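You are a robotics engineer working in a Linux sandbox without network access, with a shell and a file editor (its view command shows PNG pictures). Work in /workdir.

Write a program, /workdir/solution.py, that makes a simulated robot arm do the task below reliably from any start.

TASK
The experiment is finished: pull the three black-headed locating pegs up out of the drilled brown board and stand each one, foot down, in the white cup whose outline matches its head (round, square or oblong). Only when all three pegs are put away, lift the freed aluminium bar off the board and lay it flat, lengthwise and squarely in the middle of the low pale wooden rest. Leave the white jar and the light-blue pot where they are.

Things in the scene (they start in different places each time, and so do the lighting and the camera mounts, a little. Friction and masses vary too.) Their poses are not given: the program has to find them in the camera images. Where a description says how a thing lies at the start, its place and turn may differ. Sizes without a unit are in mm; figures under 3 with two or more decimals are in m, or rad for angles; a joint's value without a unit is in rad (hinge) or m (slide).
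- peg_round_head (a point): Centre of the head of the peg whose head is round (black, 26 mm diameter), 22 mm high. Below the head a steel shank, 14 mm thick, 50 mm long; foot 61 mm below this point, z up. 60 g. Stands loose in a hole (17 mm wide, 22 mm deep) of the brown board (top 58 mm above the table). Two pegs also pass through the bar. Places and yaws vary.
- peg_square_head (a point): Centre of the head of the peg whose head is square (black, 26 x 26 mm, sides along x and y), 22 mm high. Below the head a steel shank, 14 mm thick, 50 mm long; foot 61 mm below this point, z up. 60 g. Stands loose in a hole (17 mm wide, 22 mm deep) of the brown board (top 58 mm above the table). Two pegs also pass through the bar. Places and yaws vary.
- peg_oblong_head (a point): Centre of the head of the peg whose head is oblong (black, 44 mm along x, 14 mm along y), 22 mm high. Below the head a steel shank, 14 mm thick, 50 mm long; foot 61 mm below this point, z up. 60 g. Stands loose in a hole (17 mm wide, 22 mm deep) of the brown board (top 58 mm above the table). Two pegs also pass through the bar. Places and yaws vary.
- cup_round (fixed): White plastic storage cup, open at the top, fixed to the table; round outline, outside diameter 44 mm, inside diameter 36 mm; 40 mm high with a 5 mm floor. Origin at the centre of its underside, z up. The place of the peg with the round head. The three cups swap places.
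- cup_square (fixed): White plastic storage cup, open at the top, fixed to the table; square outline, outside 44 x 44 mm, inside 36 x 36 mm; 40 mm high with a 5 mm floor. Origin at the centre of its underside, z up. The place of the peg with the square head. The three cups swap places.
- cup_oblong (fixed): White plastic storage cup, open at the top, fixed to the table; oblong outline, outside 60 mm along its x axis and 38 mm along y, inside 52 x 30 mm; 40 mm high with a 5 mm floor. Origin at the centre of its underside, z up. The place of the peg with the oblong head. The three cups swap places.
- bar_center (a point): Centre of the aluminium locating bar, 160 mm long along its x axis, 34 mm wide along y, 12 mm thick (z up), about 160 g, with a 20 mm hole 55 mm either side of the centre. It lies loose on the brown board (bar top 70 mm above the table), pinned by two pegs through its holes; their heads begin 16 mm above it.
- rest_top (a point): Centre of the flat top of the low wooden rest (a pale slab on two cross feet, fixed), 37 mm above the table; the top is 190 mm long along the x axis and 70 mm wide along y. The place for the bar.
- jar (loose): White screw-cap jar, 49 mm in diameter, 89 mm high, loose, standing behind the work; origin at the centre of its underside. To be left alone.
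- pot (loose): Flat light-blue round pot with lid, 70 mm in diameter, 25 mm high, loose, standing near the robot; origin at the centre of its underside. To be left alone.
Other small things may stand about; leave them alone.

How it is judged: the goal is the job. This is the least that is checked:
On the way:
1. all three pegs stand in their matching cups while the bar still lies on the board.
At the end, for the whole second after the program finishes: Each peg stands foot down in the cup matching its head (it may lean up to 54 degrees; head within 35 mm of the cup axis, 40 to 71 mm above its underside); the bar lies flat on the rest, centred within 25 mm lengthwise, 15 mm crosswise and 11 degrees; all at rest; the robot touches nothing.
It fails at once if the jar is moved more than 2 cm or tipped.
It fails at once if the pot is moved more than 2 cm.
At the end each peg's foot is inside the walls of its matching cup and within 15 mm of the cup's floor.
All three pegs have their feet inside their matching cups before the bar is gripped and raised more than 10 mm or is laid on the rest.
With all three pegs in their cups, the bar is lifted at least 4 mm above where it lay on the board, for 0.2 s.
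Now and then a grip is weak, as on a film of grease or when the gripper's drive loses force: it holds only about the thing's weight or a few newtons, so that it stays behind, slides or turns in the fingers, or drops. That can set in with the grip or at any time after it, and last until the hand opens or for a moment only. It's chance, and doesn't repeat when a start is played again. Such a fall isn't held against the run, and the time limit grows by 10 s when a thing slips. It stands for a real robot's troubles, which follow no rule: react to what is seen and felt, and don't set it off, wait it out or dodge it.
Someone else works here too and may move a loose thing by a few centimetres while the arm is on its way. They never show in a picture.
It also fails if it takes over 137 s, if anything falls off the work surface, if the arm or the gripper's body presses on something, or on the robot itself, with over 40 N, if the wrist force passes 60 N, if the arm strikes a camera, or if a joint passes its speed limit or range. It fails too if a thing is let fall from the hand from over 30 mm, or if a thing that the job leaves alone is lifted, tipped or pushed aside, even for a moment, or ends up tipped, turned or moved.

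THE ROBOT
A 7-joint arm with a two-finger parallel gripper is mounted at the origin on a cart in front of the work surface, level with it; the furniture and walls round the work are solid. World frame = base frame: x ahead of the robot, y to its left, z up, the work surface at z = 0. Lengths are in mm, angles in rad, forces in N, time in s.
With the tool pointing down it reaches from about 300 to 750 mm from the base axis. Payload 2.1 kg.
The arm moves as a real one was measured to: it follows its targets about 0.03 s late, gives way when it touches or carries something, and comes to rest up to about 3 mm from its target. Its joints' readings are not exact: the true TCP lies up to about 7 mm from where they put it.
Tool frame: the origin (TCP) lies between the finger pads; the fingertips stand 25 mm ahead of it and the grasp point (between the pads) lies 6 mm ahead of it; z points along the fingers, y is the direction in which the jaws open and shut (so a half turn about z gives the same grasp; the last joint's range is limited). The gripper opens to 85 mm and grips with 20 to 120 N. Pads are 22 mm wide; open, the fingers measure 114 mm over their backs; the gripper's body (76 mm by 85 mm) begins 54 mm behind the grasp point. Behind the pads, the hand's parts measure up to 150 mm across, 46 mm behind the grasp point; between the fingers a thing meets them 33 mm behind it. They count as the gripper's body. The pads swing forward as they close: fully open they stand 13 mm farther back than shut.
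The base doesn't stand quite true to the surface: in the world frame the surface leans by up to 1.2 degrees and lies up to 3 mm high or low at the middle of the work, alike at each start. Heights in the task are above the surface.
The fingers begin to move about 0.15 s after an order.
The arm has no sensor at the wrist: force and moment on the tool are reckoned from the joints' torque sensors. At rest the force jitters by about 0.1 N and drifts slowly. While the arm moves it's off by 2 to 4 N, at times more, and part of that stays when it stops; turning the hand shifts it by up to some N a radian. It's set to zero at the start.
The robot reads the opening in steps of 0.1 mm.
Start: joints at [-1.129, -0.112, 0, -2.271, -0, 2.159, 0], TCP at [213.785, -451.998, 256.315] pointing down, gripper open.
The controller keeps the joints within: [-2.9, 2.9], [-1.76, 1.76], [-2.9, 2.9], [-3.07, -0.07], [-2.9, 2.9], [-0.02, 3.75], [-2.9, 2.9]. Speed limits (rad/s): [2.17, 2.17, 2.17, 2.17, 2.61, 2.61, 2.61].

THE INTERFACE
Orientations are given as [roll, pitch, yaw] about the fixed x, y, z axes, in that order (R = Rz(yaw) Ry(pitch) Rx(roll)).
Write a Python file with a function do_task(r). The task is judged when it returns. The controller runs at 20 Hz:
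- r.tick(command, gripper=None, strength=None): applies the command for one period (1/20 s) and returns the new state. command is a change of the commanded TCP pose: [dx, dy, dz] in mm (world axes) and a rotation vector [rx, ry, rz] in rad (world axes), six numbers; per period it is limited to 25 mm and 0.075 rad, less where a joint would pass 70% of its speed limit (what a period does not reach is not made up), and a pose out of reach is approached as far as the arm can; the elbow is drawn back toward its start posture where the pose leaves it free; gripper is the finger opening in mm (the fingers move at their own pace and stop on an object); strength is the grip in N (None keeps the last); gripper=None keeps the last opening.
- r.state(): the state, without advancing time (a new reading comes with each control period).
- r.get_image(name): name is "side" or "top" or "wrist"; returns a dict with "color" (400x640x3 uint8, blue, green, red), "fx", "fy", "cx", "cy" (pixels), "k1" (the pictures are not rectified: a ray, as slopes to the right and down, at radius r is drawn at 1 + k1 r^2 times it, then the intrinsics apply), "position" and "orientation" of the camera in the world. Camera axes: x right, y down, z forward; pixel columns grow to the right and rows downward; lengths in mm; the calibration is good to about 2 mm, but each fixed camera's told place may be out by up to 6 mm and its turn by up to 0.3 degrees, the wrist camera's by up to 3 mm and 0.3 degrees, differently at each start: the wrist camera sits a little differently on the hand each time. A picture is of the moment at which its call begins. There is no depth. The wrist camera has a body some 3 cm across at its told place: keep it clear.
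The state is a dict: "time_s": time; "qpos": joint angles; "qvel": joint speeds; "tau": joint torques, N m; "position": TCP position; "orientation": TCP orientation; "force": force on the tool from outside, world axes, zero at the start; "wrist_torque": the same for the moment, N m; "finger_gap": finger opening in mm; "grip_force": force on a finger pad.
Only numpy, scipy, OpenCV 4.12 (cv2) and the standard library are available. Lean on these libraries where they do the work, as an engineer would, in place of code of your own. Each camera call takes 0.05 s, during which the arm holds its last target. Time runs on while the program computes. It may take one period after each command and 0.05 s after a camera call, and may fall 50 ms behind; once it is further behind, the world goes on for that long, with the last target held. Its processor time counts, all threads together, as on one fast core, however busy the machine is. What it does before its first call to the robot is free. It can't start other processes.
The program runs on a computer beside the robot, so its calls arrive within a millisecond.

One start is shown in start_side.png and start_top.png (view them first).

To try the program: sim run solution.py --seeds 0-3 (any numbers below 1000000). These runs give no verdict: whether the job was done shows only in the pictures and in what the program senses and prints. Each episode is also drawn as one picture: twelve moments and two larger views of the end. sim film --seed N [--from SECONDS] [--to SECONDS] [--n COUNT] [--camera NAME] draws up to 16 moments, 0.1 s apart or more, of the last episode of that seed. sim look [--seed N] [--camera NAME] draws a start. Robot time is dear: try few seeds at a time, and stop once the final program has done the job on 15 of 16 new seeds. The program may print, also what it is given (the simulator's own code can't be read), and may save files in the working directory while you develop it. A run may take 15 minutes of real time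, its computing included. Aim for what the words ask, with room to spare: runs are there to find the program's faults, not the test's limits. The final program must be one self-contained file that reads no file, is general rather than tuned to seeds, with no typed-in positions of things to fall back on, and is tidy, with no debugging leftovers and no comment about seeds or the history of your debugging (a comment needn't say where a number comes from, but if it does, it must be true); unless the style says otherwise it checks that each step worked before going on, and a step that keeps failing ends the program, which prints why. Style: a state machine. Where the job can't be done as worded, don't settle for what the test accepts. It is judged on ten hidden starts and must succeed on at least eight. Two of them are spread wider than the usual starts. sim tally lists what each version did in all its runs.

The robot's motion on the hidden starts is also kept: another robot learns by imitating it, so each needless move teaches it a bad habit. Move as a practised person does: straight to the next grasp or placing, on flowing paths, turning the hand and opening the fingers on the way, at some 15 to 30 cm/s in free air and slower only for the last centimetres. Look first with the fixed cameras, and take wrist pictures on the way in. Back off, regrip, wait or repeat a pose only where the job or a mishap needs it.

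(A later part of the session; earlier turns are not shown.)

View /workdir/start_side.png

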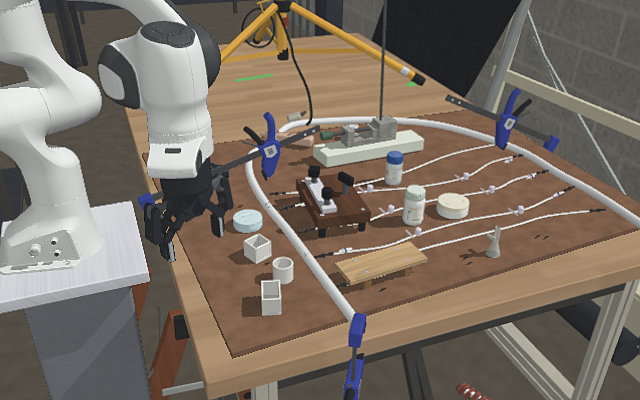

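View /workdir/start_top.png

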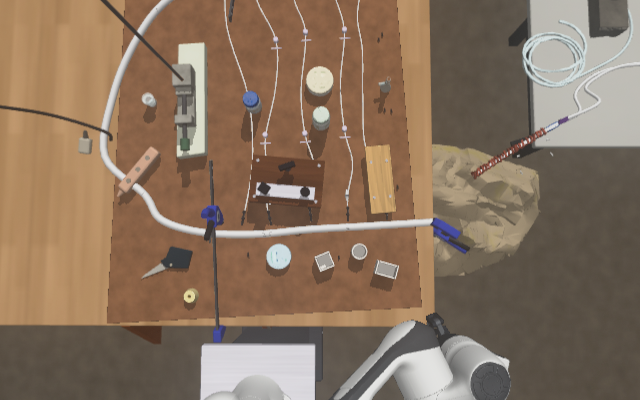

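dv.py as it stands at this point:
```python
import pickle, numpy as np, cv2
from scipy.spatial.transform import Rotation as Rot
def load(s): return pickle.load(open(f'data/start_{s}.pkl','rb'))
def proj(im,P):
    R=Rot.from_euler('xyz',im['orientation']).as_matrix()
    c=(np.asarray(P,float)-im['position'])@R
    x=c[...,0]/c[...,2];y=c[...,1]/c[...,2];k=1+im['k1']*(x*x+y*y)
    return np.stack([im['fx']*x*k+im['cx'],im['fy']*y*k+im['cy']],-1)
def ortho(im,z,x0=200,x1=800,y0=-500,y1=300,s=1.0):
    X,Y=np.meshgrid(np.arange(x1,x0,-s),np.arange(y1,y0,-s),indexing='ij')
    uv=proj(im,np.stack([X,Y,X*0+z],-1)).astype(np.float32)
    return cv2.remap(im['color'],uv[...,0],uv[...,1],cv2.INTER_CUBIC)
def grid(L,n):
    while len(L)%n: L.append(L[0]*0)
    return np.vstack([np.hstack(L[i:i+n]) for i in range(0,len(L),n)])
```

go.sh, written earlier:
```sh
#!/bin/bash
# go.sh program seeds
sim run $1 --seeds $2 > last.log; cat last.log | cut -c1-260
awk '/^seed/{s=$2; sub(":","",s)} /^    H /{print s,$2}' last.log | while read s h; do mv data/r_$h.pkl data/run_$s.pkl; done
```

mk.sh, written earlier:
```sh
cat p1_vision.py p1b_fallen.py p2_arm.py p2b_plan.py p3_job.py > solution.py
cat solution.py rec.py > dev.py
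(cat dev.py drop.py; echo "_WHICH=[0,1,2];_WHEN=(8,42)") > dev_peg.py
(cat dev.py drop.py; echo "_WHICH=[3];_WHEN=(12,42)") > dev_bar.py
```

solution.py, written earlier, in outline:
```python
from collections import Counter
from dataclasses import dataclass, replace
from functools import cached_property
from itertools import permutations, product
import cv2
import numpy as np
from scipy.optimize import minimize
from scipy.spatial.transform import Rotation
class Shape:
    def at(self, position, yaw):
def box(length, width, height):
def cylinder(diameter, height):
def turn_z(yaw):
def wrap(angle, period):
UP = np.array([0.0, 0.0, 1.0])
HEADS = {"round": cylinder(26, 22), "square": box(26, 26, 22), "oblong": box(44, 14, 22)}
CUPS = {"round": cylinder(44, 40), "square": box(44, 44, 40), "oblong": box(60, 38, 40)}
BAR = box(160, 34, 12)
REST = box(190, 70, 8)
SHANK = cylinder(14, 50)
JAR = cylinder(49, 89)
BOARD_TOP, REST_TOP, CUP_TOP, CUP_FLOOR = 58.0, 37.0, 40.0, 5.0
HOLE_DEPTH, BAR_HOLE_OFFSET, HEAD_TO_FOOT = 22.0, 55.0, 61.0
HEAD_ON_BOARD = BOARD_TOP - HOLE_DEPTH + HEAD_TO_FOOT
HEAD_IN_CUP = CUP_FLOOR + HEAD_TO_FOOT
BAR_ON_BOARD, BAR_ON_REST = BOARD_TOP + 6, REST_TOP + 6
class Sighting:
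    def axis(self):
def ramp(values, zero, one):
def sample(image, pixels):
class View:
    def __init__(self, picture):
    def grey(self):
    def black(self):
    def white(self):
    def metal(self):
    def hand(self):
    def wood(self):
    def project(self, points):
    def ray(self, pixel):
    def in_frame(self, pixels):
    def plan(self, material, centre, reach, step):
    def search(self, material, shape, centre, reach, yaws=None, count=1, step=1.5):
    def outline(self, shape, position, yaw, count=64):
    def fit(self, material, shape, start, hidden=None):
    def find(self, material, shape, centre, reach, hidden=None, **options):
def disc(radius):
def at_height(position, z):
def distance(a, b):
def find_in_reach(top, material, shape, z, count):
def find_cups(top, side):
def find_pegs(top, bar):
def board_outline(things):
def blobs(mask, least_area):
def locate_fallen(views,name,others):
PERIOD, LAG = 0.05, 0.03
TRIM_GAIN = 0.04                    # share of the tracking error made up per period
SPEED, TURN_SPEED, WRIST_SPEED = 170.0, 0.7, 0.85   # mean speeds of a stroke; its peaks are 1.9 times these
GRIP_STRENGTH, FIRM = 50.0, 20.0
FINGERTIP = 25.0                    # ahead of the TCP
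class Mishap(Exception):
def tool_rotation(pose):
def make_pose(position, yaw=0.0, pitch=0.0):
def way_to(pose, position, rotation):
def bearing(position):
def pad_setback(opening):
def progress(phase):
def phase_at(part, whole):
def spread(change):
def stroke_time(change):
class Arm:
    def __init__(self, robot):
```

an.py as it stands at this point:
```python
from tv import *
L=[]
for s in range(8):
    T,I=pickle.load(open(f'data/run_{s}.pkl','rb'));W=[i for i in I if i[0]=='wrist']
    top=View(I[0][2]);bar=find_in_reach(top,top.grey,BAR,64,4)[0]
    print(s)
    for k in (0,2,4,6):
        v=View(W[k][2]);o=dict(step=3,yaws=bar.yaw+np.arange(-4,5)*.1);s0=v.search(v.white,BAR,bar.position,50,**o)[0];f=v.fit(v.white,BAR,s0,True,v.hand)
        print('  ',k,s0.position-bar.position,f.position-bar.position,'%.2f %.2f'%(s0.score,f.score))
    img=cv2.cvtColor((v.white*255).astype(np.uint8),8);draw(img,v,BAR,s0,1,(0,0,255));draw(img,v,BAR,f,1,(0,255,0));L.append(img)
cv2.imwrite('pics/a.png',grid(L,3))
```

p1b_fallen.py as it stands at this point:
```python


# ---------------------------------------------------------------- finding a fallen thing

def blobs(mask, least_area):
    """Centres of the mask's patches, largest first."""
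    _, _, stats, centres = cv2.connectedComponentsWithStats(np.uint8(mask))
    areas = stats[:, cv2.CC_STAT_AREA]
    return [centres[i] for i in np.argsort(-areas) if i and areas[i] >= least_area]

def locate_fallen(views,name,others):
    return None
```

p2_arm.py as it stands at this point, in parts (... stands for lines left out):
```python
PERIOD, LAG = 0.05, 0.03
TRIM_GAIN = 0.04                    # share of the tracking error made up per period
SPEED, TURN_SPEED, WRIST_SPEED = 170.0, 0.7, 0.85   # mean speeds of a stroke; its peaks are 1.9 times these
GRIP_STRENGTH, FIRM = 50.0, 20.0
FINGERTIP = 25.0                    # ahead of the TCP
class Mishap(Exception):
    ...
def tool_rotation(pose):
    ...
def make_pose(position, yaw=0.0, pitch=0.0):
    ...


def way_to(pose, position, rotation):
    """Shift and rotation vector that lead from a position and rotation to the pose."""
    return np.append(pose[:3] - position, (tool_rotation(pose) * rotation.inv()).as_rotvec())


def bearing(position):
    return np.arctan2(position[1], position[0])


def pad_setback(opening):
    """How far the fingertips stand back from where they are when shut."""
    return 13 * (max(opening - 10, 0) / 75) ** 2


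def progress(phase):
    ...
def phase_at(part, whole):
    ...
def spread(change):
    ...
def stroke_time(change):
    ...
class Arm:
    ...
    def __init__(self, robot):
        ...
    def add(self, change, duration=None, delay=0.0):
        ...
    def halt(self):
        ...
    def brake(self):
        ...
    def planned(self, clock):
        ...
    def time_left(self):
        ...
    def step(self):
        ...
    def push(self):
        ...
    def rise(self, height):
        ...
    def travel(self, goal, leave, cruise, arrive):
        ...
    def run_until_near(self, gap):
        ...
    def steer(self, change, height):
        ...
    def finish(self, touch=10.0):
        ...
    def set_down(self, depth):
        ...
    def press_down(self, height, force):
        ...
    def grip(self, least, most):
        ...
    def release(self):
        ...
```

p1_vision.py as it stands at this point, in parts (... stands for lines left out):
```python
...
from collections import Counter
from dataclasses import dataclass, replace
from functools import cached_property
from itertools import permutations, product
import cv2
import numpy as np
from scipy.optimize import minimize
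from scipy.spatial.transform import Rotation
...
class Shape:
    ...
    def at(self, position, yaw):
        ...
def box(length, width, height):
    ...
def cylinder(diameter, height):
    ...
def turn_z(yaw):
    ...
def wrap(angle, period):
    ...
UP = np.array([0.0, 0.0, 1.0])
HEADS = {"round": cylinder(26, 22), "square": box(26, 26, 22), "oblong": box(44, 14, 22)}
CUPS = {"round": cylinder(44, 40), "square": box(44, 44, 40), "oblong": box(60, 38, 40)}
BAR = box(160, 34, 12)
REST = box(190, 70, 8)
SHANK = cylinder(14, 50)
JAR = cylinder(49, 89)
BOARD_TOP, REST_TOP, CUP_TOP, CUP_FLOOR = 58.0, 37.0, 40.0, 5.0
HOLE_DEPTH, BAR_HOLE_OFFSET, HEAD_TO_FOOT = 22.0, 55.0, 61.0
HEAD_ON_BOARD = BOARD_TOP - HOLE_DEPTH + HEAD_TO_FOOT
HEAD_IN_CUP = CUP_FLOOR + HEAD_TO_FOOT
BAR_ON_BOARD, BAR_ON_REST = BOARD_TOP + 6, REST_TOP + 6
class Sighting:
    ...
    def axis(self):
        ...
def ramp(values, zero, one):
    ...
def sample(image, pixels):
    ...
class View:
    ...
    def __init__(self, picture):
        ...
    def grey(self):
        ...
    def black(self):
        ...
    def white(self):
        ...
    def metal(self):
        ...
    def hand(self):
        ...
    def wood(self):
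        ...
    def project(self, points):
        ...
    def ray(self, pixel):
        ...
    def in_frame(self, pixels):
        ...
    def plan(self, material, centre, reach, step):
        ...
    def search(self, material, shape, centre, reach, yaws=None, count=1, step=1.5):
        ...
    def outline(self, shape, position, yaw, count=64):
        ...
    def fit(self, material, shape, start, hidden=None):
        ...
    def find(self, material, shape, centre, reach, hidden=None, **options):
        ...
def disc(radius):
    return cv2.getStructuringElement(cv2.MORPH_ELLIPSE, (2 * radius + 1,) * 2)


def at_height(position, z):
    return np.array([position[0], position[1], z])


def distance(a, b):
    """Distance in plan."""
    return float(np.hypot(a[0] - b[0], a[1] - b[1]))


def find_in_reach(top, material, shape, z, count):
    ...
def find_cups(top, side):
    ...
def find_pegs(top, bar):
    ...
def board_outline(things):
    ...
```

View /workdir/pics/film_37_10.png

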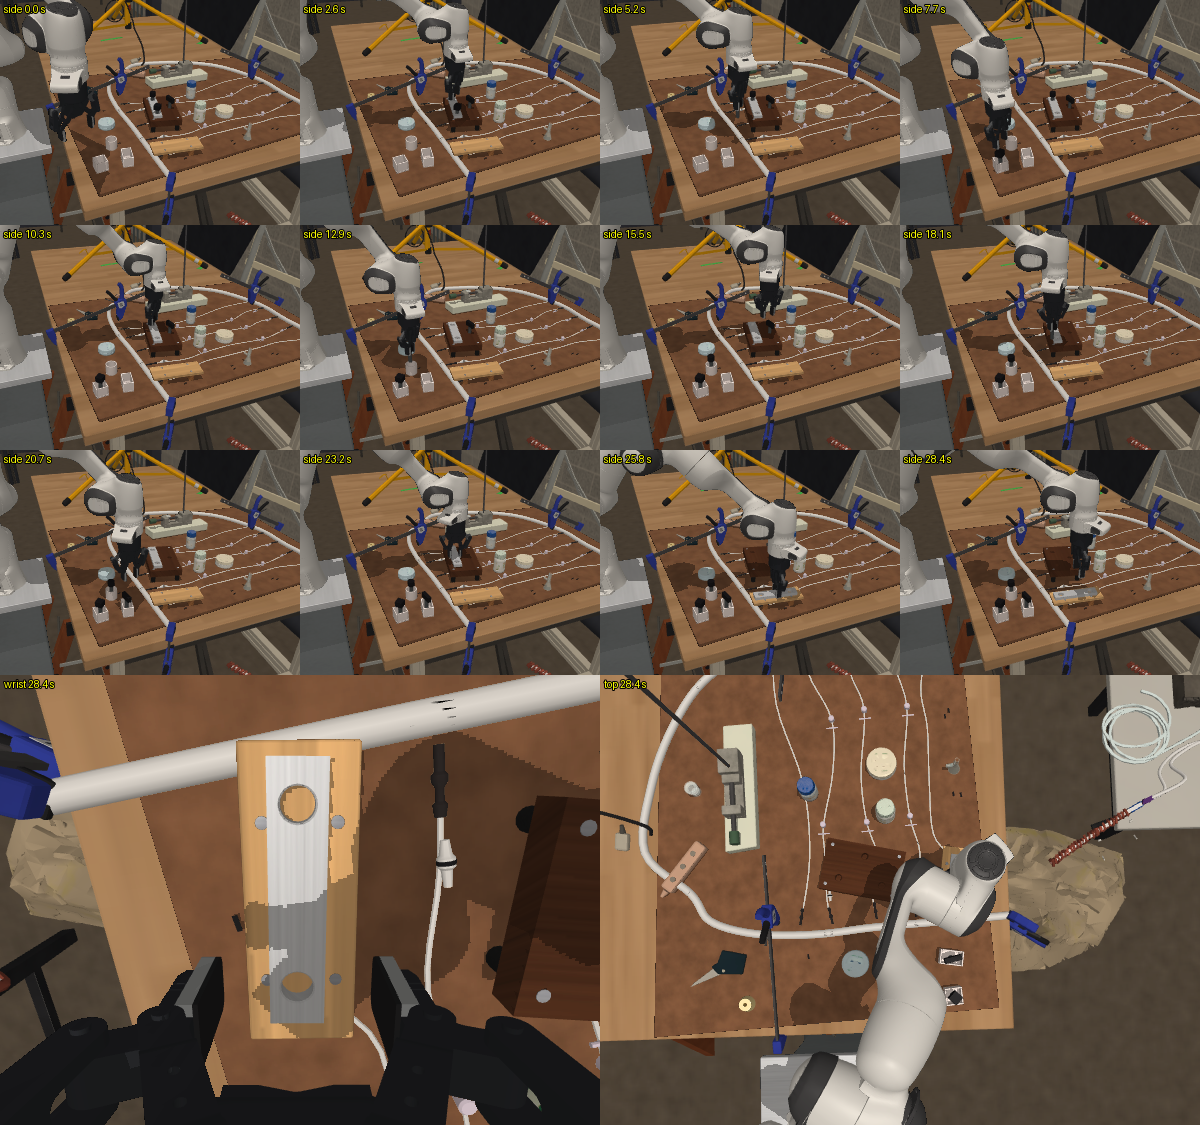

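```bash
cd /workdir; for f in dev_peg dev_bar; do echo "MOST_MISHAPS=1" >> $f.py; done; echo "_WHICH=[0,0,1]" >> dev_peg.py; ./go.sh dev_peg.py 100-109 | grep -v "after\|drawn"; ./go.sh dev_bar.py 110-113 | grep -v "after\|drawn"
cat > an.py <<'E'
from dv import *
L=[]
for s in range(100,114):
    T,I=pickle.load(open(f'data/run_{s}.pkl','rb'));W=[i for i in I if i[0]=='wrist' and i[1]['position'][2]>220]
    pickle.dump([w[2] for w in W],open(f'data/fall_{s}.pkl','wb'))
    if W:
        c=W[-1][2]['color'].copy();cv2.putText(c,f'{s} {len(W)}',(5,20),0,.7,(0,255,255),2);L.append(c[:300,70:570])
cv2.imwrite('pics/a.png',grid(L,4))
E
python3 an.py
```

View /workdir/pics/a.png

```text
seed 100: ran (21.67 s, 0.23 s of it while the program computed)
  peaks (forces smoothed over 0.04 s; joint_speed as a share of its limit): {'wrist_N': 12.62, 'joint_speed': 0.46}
  printed:
    DROP plan (1, 21)
    11.0 s, square, stand_peg: it slipped out of the fingers
    20.2 s, square, search: it cannot be found
    Stopped: this step keeps failing (square).
    H c2caf6 end 20.275
seed 101: ran (18.12 s, 0.22 s of it while the program computed)
  peaks (forces smoothed over 0.04 s; joint_speed as a share of its limit): {'wrist_N': 2.71, 'joint_speed': 0.34}
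  printed:
    DROP plan (0, 14)
    5.2 s, round, stand_peg: it slipped out of the fingers
    16.7 s, round, search: it cannot be found
    Stopped: this step keeps failing (round).
    H d6b52e end 16.7167
seed 102: ran (17.07 s, 0.22 s of it while the program computed)
  peaks (forces smoothed over 0.04 s; joint_speed as a share of its limit): {'wrist_N': 2.92, 'joint_speed': 0.33}
  printed:
    DROP plan (0, 17)
    5.3 s, round, stand_peg: it slipped out of the fingers
    15.6 s, round, search: it cannot be found
    Stopped: this step keeps failing (round).
    H 986894 end 15.6667
seed 103: ran (26.68 s, 0.23 s of it while the program computed)
  peaks (forces smoothed over 0.04 s; joint_speed as a share of its limit): {'wrist_N': 11.06, 'joint_speed': 0.59}
  printed:
    DROP plan (0, 39)
    The bar lies -7.3 mm along, -0.7 mm across and -0.4 degrees off the middle.
    0.75/16 0.76/1 0.71/2 0.62/3 0.68/1 0.73/2 0.44/2 0.76/6 0.75/3
    Done: the pegs stand in their cups and the bar lies on the rest.
    H e3f8f4 end 25.2833
seed 104: ran (22.62 s, 0.22 s of it while the program computed)
  peaks (forces smoothed over 0.04 s; joint_speed as a share of its limit): {'wrist_N': 11.64, 'joint_speed': 0.59}
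  printed:
    DROP plan (1, 24)
    11.1 s, round, stand_peg: it slipped out of the fingers
    21.2 s, round, search: it cannot be found
    Stopped: this step keeps failing (round).
    H ea1ec2 end 21.2167
seed 105: ran (18.89 s, 0.24 s of it while the program computed)
  peaks (forces smoothed over 0.04 s; joint_speed as a share of its limit): {'wrist_N': 2.11, 'joint_speed': 0.4}
  printed:
    DROP plan (0, 20)
    5.7 s, square, stand_peg: it slipped out of the fingers
    17.4 s, square, search: it cannot be found
    Stopped: this step keeps failing (square).
    H 670e1e end 17.4917
seed 106: ran (23.65 s, 0.2 s of it while the program computed)
  peaks (forces smoothed over 0.04 s; joint_speed as a share of its limit): {'wrist_N': 11.05, 'joint_speed': 0.36}
  printed:
    DROP plan (1, 23)
    11.4 s, square, stand_peg: it slipped out of the fingers
    22.2 s, square, search: it cannot be found
    Stopped: this step keeps failing (square).
    H 7e77d3 end 22.25
seed 107: ran (27.5 s, 0.2 s of it while the program computed)
  peaks (forces smoothed over 0.04 s; joint_speed as a share of its limit): {'wrist_N': 10.52, 'joint_speed': 0.6}
  printed:
    DROP plan (0, 39)
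    The bar lies -1.0 mm along, 1.2 mm across and -0.6 degrees off the middle.
    0.80/3 0.77/1 0.79/2 0.72/1 0.75/1 0.84/1 0.83/1 0.86/2 0.82/2
    Done: the pegs stand in their cups and the bar lies on the rest.
    H 94f754 end 26.1
seed 108: ran (27.82 s, 0.23 s of it while the program computed)
  peaks (forces smoothed over 0.04 s; joint_speed as a share of its limit): {'wrist_N': 4.19, 'joint_speed': 0.43}
  printed:
    DROP plan (1, 9)
    11.4 s, oblong, stand_peg: it slipped out of the fingers
    26.4 s, oblong, search: it cannot be found
    Stopped: this step keeps failing (oblong).
    H 6eca6d end 26.425
seed 109: ran (29.92 s, 0.22 s of it while the program computed)
  peaks (forces smoothed over 0.04 s; joint_speed as a share of its limit): {'wrist_N': 9.98, 'joint_speed': 0.6}
  printed:
    DROP plan (0, 38)
    The bar lies 0.7 mm along, 3.7 mm across and -0.6 degrees off the middle.
    0.64/12 0.91/0 0.78/1 0.85/1 0.82/2 0.79/1 0.74/3 0.85/4 0.71/4
    Done: the pegs stand in their cups and the bar lies on the rest.
    H a1e933 end 28.5167
10 run
seed 110: ran (34.73 s, 0.23 s of it while the program computed)
  peaks (forces smoothed over 0.04 s; joint_speed as a share of its limit): {'wrist_N': 12.48, 'joint_speed': 0.59}
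  printed:
    DROP plan (3, 19)
    24.7 s, bar, lay_bar: it slipped out of the fingers
    33.3 s, bar, search: it cannot be found
    Stopped: this step keeps failing (bar).
    H d003cf end 33.325
seed 111: ran (32.43 s, 0.23 s of it while the program computed)
  peaks (forces smoothed over 0.04 s; joint_speed as a share of its limit): {'wrist_N': 11.42, 'joint_speed': 0.62}
  printed:
    DROP plan (3, 29)
    23.2 s, bar, lay_bar: it slipped out of the fingers
    31.0 s, bar, search: it cannot be found
    Stopped: this step keeps failing (bar).
    H 75a6ed end 31.0333
seed 112: ran (34.67 s, 0.22 s of it while the program computed)
  peaks (forces smoothed over 0.04 s; joint_speed as a share of its limit): {'wrist_N': 13.2, 'joint_speed': 0.61}
  printed:
    DROP plan (3, 32)
    24.9 s, bar, lay_bar: it slipped out of the fingers
    33.2 s, bar, search: it cannot be found
    Stopped: this step keeps failing (bar).
    H 399223 end 33.2667
seed 113: ran (35.73 s, 0.23 s of it while the program computed)
  peaks (forces smoothed over 0.04 s; joint_speed as a share of its limit): {'wrist_N': 12.27, 'joint_speed': 0.57}
  printed:
    DROP plan (3, 16)
    23.5 s, bar, lay_bar: it slipped out of the fingers
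    34.3 s, bar, search: it cannot be found
    Stopped: this step keeps failing (bar).
    H 528cdb end 34.3333
4 run
```

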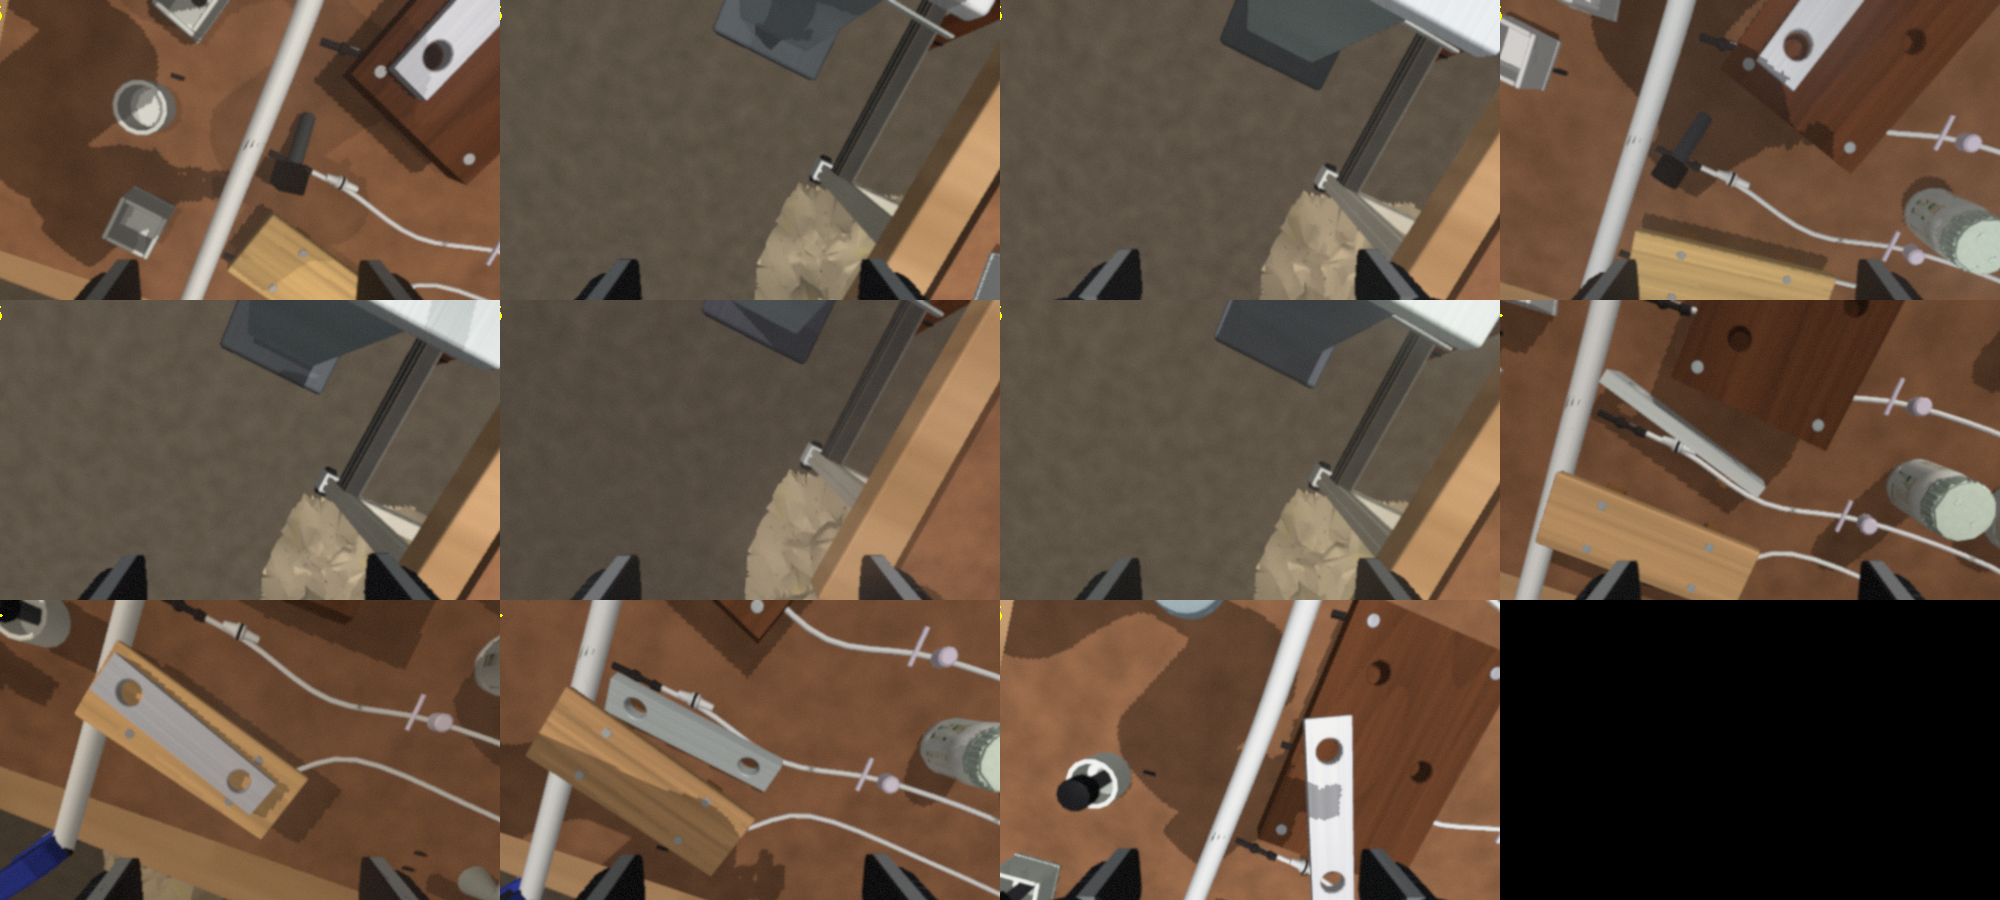

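```bash
cd /workdir; cat > an.py <<'E'
from dv import *
L=[]
for s in (100,101,102,104,105,106,108):
    W=pickle.load(open(f'data/fall_{s}.pkl','rb'))
    for k in (0,3):
        c=W[k]['color'][:300,70:570].copy();cv2.putText(c,f'{s} {k}',(5,20),0,.7,(0,255,255),2);L.append(c)
T,I=pickle.load(open(f'data/run_103.pkl','rb'));W=[i for i in I if i[0]=='wrist']
L+=[cv2.resize(w[2]['color'],(500,300)) for w in W[-2:]]
cv2.imwrite('pics/a.png',grid(L,4))
c=pickle.load(open(f'data/fall_100.pkl','rb'))[-1]['color'];print(c[135,360:385,1],c[175,335:385,1])
c=pickle.load(open(f'data/fall_104.pkl','rb'))[-1]['color'];print(c[135,250:285,1],c[175,215:265,1])
E
python3 an.py
```

View /workdir/pics/a.png

```text
[51 55 52 48 45 47 50 53 54 61 61 66 68 66 69 68 71 68 68 67 66 71 78 81
 80] [ 53  53  51  55  53  48  45  36  36  40  34  37  40  39  37  39  36  38
  40  34  38  36  35  33  37  35  38  38  32  31  34  33  32  33  34  30
  37  32  36  34  32  37  38  42  60  73  89 109 133 149]
[55 57 57 49 51 53 52 51 52 52 51 52 51 52 47 49 52 44 49 49 46 47 50 48
 56 52 52 56 53 56 55 56 55 55 55] [81 80 78 79 81 72 63 52 45 36 35 33 39 36 34 37 34 33 36 35 38 35 34 37
 34 29 35 34 33 33 34 32 32 30 31 31 32 34 32 39 47 55 56 58 54 54 59 58
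 57 55]
```

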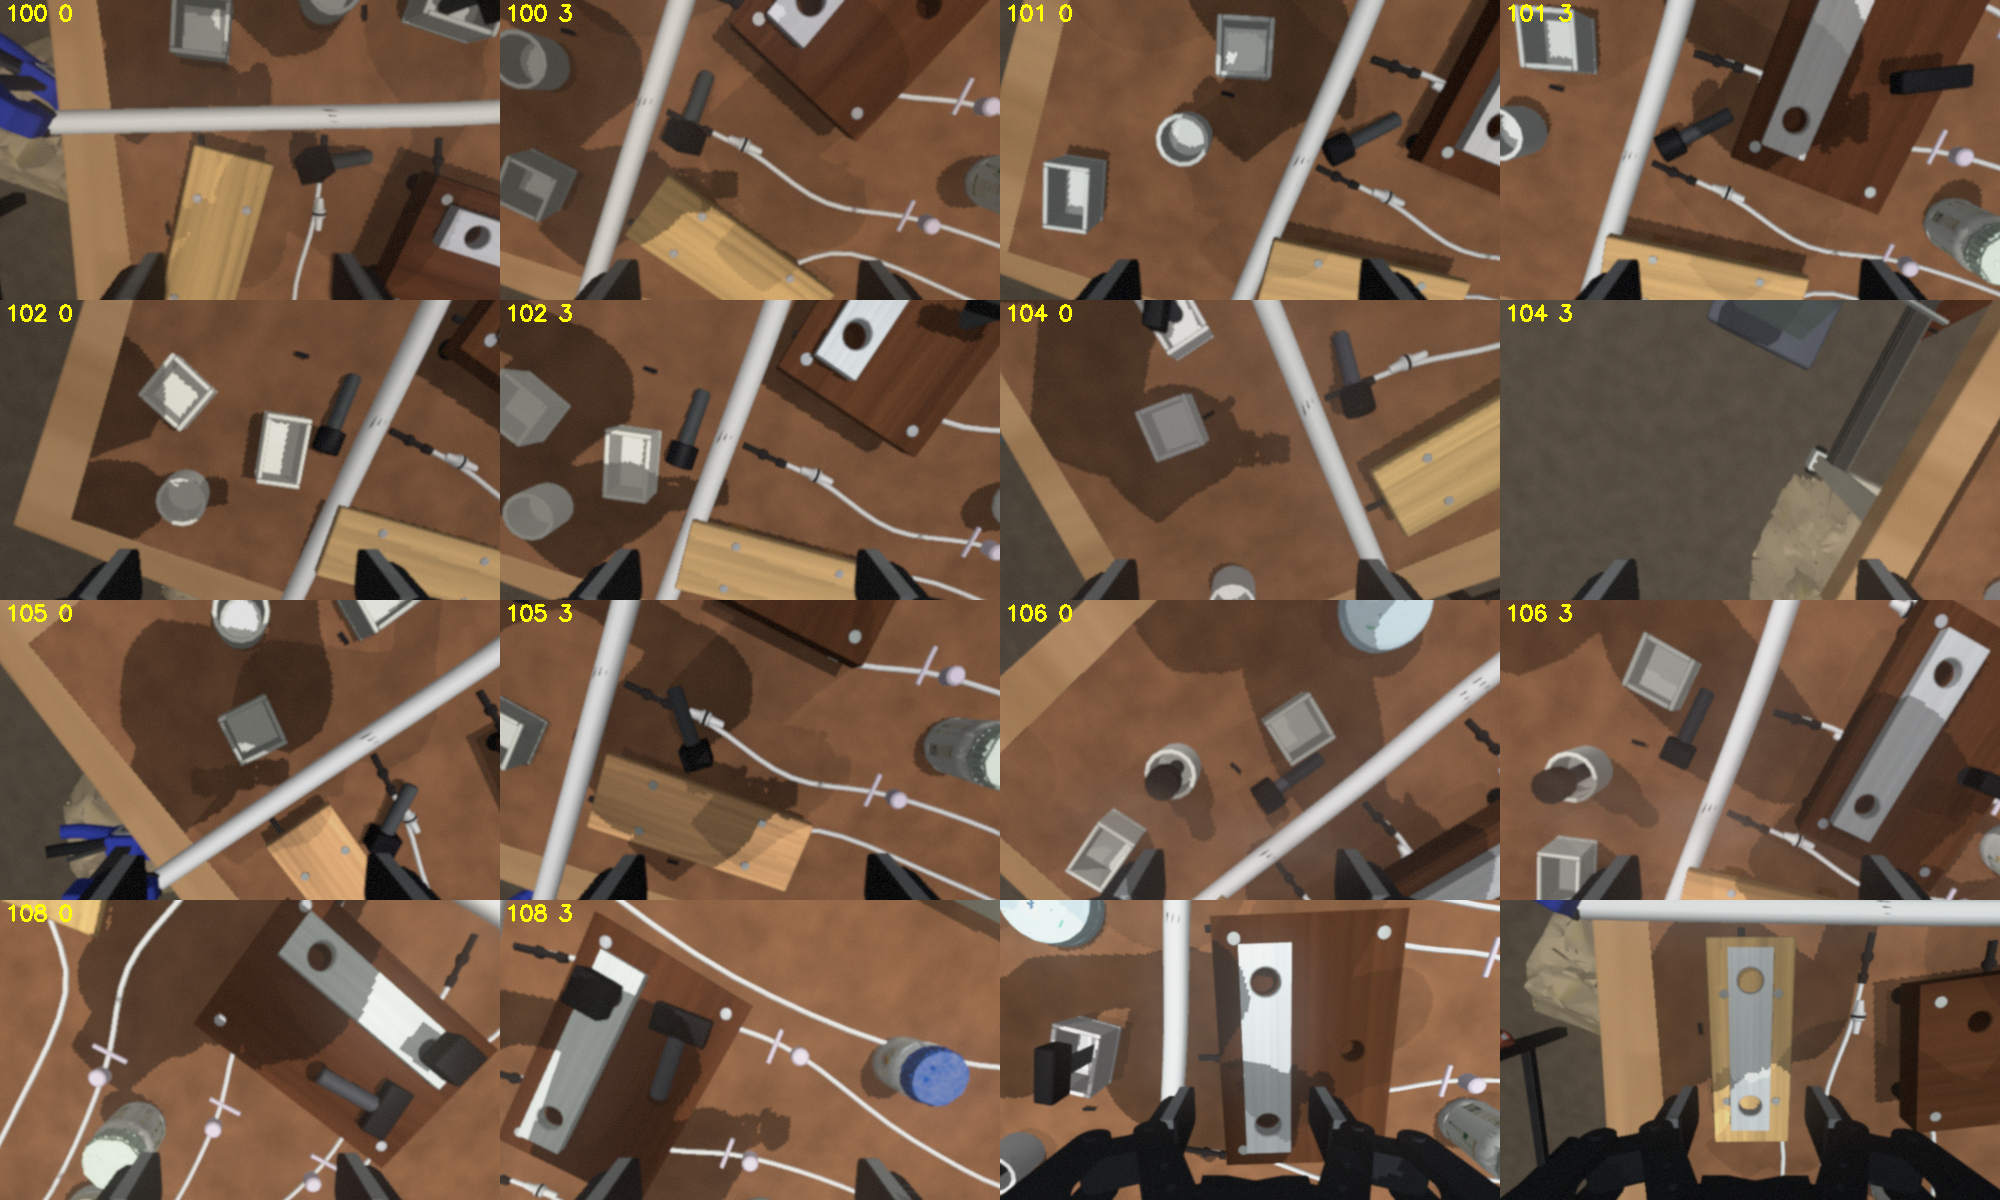

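```bash
cd /workdir; cat > p1b_fallen.py <<'E'


# ---------------------------------------------------------------- finding a fallen thing

FINGER_ROW = 240        # the open fingers show only below this row of a wrist picture


def blobs(mask, least_area):
    """Centres of the mask's patches, largest first."""
    _, _, stats, centres = cv2.connectedComponentsWithStats(np.uint8(mask))
    areas = stats[:, cv2.CC_STAT_AREA]
    return [centres[i] for i in np.argsort(-areas) if i and areas[i] >= least_area]


class StereoFit:
    """Fits convex parts, free to shift and turn any way, to their material in wrist pictures."""

    def __init__(self, views, materials, parts):
        self.views, self.parts, self.materials, self.rewards = views, parts, [], []
        for view, material in zip(views, materials):
            visible = np.ones_like(material)
            visible[FINGER_ROW:] -= cv2.dilate(view.hand, disc(5))[FINGER_ROW:]
            self.materials.append(material * visible)
            self.rewards.append((1.5 * material + 0.5 * view.grey - 1) * visible)

    def masks(self, position, rotation):
        """For each view, a window round the thing and its silhouette in that window."""
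        parts = [rotation.apply(part) + position for part in self.parts]
        for view in self.views:
            pixels = [view.project(part) for part in parts]
            every, size = np.vstack(pixels), np.array(view.red.shape[::-1])
            low = np.clip(every.min(0) - 6, 0, size - 1).astype(int)
            high = np.clip(every.max(0) + 7, low + 1, size).astype(int)
            mask = np.zeros((high - low)[::-1], np.float32)
            for part in pixels:
                cv2.fillConvexPoly(mask, cv2.convexHull(np.int32((part - low) * 16)), 1, shift=4)
            yield np.s_[low[1]:high[1], low[0]:high[0]], mask

    def reward(self, pose):
        return sum(float((reward[window] * mask).sum())
                   for reward, (window, mask) in zip(self.rewards, self.masks(*pose)))

    def score(self, pose):
        """Share of the material inside the silhouette less that round it, in the worse view."""
        scores = []
        for material, (window, mask) in zip(self.materials, self.masks(*pose)):
            ring = cv2.dilate(mask, disc(5)) - mask
            scores.append((material[window] * (mask / (mask.sum() + 1) - ring / (ring.sum() + 1))).sum())
        return float(min(scores))

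    def refine(self, pose):
        def moved(change):
            return pose[0] + change[:3], Rotation.from_rotvec(change[3:] / 25) * pose[1]

        for size in (7, -3):
            simplex = np.vstack([np.zeros(6), size * np.eye(6)])
            pose = moved(minimize(lambda change: -self.reward(moved(change)), simplex[0], method="Nelder-Mead",
                                  options={"initial_simplex": simplex, "maxfev": 220, "xatol": 0.3, "fatol": 3}).x)
        return pose


def find_fallen_peg(views, kind, spot, other_heads):
    """The peg near this spot however it lies, or None."""
    shape = HEADS[kind]
    fit = StereoFit(views, [view.black for view in views], [shape.points, SHANK.points - UP * 36])
    grid = np.mgrid[-160:161:4, -160:161:4, 8:136:6].reshape(3, 81, -1).T + at_height(spot, 0)
    dark = np.minimum(*(sample(cv2.blur(material, (21, 21)) - 0.7 * cv2.blur(material, (71, 71)), view.project(grid))
                        for view, material in zip(views, fit.materials)))
    for head in other_heads:
        dark[(np.linalg.norm((grid - head)[..., :2], axis=-1) < 22) & (grid[..., 2] > head[2] - 50)] = 0
    angles = product(range(0, 360, 20), (0, 30, 60, 85, 115, 150, 180), np.degrees({0: [0]}.get(shape.period, [0, shape.period / 2])))
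    rotations = list(Rotation.from_euler("ZYZ", list(angles), degrees=True))
    poses = []
    while len(poses) < 3 and dark.max() > 0.4:
        peak = grid[np.unravel_index(dark.argmax(), dark.shape)]
        dark[np.linalg.norm((grid - peak) * (1, 1, 0.3), axis=-1) < 20] = 0
        position, rotation = fit.refine(max(((peak, rotation) for rotation in rotations), key=fit.reward))
        spins = [(position, rotation * Rotation.from_rotvec(UP * spin)) for spin in np.linspace(0, shape.period, 9)]
        poses.append(fit.refine(max(spins, key=fit.reward)))
    poses = [pose for pose in poses if fit.score(pose) > 0.35
             and all(np.linalg.norm(pose[0] - head) > 24 for head in other_heads)]
    if not poses:
        return None
    position, rotation = best = max(poses, key=fit.score)
    axes = rotation.as_matrix()
    lean = np.arccos(np.clip(axes[2, 2], -1, 1))
    if lean < 0.25:
        return Sighting(position, bearing(axes[:, 0]), fit.score(best))
    yaw = bearing(axes[:, 2])
    return Sighting(position, yaw, fit.score(best), lean, np.ptp(rotation.apply(shape.points) @ turn_z(yaw)[:, 1]))


def find_fallen_bar(views, spot, was_white):
    """The bar near this spot however it lies, or None. `was_white` tells clutter that was there before."""
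    def is_new(pose):
        return was_white(pose[1].apply(np.linspace((-70, 0, 0), (70, 0, 0), 15)) + pose[0]) < 0.7

    fit = StereoFit(views, [view.metal for view in views], [BAR.points])
    starts = []
    for view, material in zip(views, fit.materials):
        for z in (6, 25, BAR_ON_REST, BAR_ON_BOARD):
            for seen in view.search(material, BAR, at_height(spot, z), 130, count=3, step=4):
                angles = list(product([seen.yaw], (-0.5, -0.25, 0, 0.25, 0.5), (0, np.pi / 2)))
                starts.append(max(((seen.position, r) for r in Rotation.from_euler("ZYX", angles)), key=fit.reward))
    starts = sorted(filter(is_new, starts), key=fit.reward)[-4:]
    poses = [pose for pose in map(fit.refine, starts) if is_new(pose) and fit.score(pose) > 0.4]
    if not poses:
        return None
    position, rotation = max(poses, key=fit.reward)
    yaw, lean, _ = rotation.as_euler("ZYX")
    rolled = [fit.refine((position, Rotation.from_euler("ZYX", (yaw, lean, roll)))) for roll in (0, np.pi / 2)]
    position, rotation = best = max(rolled, key=fit.reward)
    yaw, lean, _ = rotation.as_euler("ZYX")
    return Sighting(position, yaw, fit.score(best), lean, np.ptp(rotation.apply(BAR.points) @ turn_z(yaw)[:, 1]))
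E
python3 - <<'E'
def rp(a,b):
    global s
    assert a in s,a
    s=s.replace(a,b)
s=open('p1b_fallen.py').read()
rp("np.degrees({0: [0]}.get(shape.period, [0, shape.period / 2])))","{0, np.degrees(shape.period) / 2})")
open('p1b_fallen.py','w').write(s)
s=open('p2_arm.py').read()
b='''def bearing(position):
    return np.arctan2(position[1], position[0])


'''
rp(b,'');open('p2_arm.py','w').write(s)
s=open('p1_vision.py').read();rp("def distance(",b+"def distance(");open('p1_vision.py','w').write(s)
E
sh mk.sh; cat > tf.py <<'E'
from dv import *
import solution as S,time
from solution import *
np.set_printoptions(precision=1,suppress=True)
last=[]
sc=StereoFit.score
def f(s,p): last[:]=[s,p];return sc(s,p)
StereoFit.score=f
L=[]
for s,kind in {100:'square',101:'round',102:'round',104:'round',105:'square',106:'square',108:'oblong',110:'bar',111:'bar',112:'bar',113:'bar'}.items():
    W=pickle.load(open(f'data/fall_{s}.pkl','rb'));T,I=pickle.load(open(f'data/keep_{s}.pkl','rb'));top=View(I[0][2])
    bar=find_in_reach(top,top.grey,BAR,64,4)[0];pegs=find_pegs(top,bar);cups=find_cups(top,View(I[1][2]))
    for k in range(0,len(W),2):
        vs=[View(w) for w in W[k:k+2]];o=(vs[0].origin+vs[1].origin)/2;spot=o+vs[0].axes[:,1]*35
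        if spot[0]<280: continue
        t=time.process_time()
        if kind=='bar': r=find_fallen_bar(vs,spot,lambda P:0 if P[:,2].mean()>35 else sample(top.white,top.project(P)[None]).mean())
        else: r=find_fallen_peg(vs,kind,spot,[p.position for n,p in pegs.items() if n!=kind]+[at_height(c.position,66) for n,c in cups.items() if n!=kind])
        print(s,k,'%.1fs'%(time.process_time()-t),r and (r.position,'yaw %.0f lean %.0f w %.0f sc %.2f'%(r.yaw*57.3,r.lean*57.3,r.width,r.score)))
        if r:
            for w,v,m in zip(W[k:k+2],vs,last[0].materials):
                c=w['color'].copy() if v is vs[0] else cv2.cvtColor(np.uint8(m*255),8)
                for p in last[0].parts: cv2.polylines(c,[cv2.convexHull(np.int32(v.project(last[1][1].apply(p)+last[1][0]).round()))],True,(0,255,0),1)
                L.append(cv2.resize(cv2.getRectSubPix(c,(240,240) if kind=='bar' else (160,160),tuple(v.project(r.position))),(240,240)))
cv2.imwrite('pics/a.png',grid(L,8))
E
for s in $(seq 100 113); do cp data/run_$s.pkl data/keep_$s.pkl; done; OPENBLAS_NUM_THREADS=1 python3 tf.py
```

View /workdir/pics/a.png

```text
100 0 0.3s (array([ 524.9, -262.3,   20.1]), 'yaw -85 lean 66 w 35 sc 0.68')
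100 2 0.4s (array([ 521.4, -264.7,   30.3]), 'yaw -84 lean 63 w 33 sc 0.73')
100 4 0.4s (array([ 521.3, -263.8,   33.3]), 'yaw -85 lean 60 w 32 sc 0.69')
101 0 0.4s (array([ 509.6, -233. ,    0.8]), 'yaw -127 lean 94 w 26 sc 0.85')
101 2 0.3s (array([ 507.3, -233. ,   11.1]), 'yaw -129 lean 86 w 26 sc 0.83')
102 0 0.3s (array([ 449.5, -283. ,    7.3]), 'yaw -84 lean 88 w 26 sc 0.85')
102 2 0.4s (array([ 448.8, -284. ,    9.5]), 'yaw -86 lean 84 w 26 sc 0.85')
104 0 0.3s (array([ 516.3, -262.4,   33.1]), 'yaw -100 lean 63 w 26 sc 0.77')
104 4 0.4s (array([ 517.5, -263.2,   32.3]), 'yaw -100 lean 59 w 26 sc 0.78')
105 0 0.4s (array([ 550.1, -245.4,    4. ]), 'yaw 131 lean 103 w 34 sc 0.42')
105 2 0.4s (array([ 578.5, -283.6,   18.9]), 'yaw -48 lean 90 w 26 sc 0.77')
106 0 0.4s (array([ 435.4, -220. ,   12.9]), 'yaw -91 lean 81 w 29 sc 0.78')
106 2 0.4s (array([ 433.4, -219.1,   15. ]), 'yaw -91 lean 82 w 26 sc 0.84')
108 0 0.4s (array([646.7, -28. ,  61. ]), 'yaw 93 lean 99 w 45 sc 0.68')
108 2 0.4s (array([585.9, -40.5,  73.3]), 'yaw -128 lean 168 w 41 sc 0.41')
110 0 0.3s (array([ 576.7, -238.6,   24.7]), 'yaw 168 lean 1 w 12 sc 0.69')
110 2 0.3s (array([ 479.6, -242.3,   11.6]), 'yaw 94 lean 0 w 17 sc 0.72')
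111 0 0.3s (array([ 567.5, -346. ,   48.3]), 'yaw 166 lean -0 w 34 sc 0.91')
111 2 0.3s (array([ 566.8, -346.1,   49. ]), 'yaw 166 lean 1 w 35 sc 0.88')
112 0 0.3s (array([ 582.9, -277.4,   25.9]), 'yaw -3 lean 8 w 35 sc 0.72')
112 2 0.3s (array([ 583.2, -277.4,   20.3]), 'yaw -2 lean -0 w 36 sc 0.80')
113 0 0.3s (array([ 548.1, -182.6,   68.7]), 'yaw 120 lean 1 w 36 sc 0.86')
113 2 0.3s (array([ 550.2, -181.6,   69. ]), 'yaw 120 lean 0 w 34 sc 0.87')
113 4 0.3s (array([ 550.5, -180. ,   70. ]), 'yaw 120 lean 0 w 34 sc 0.90')
```

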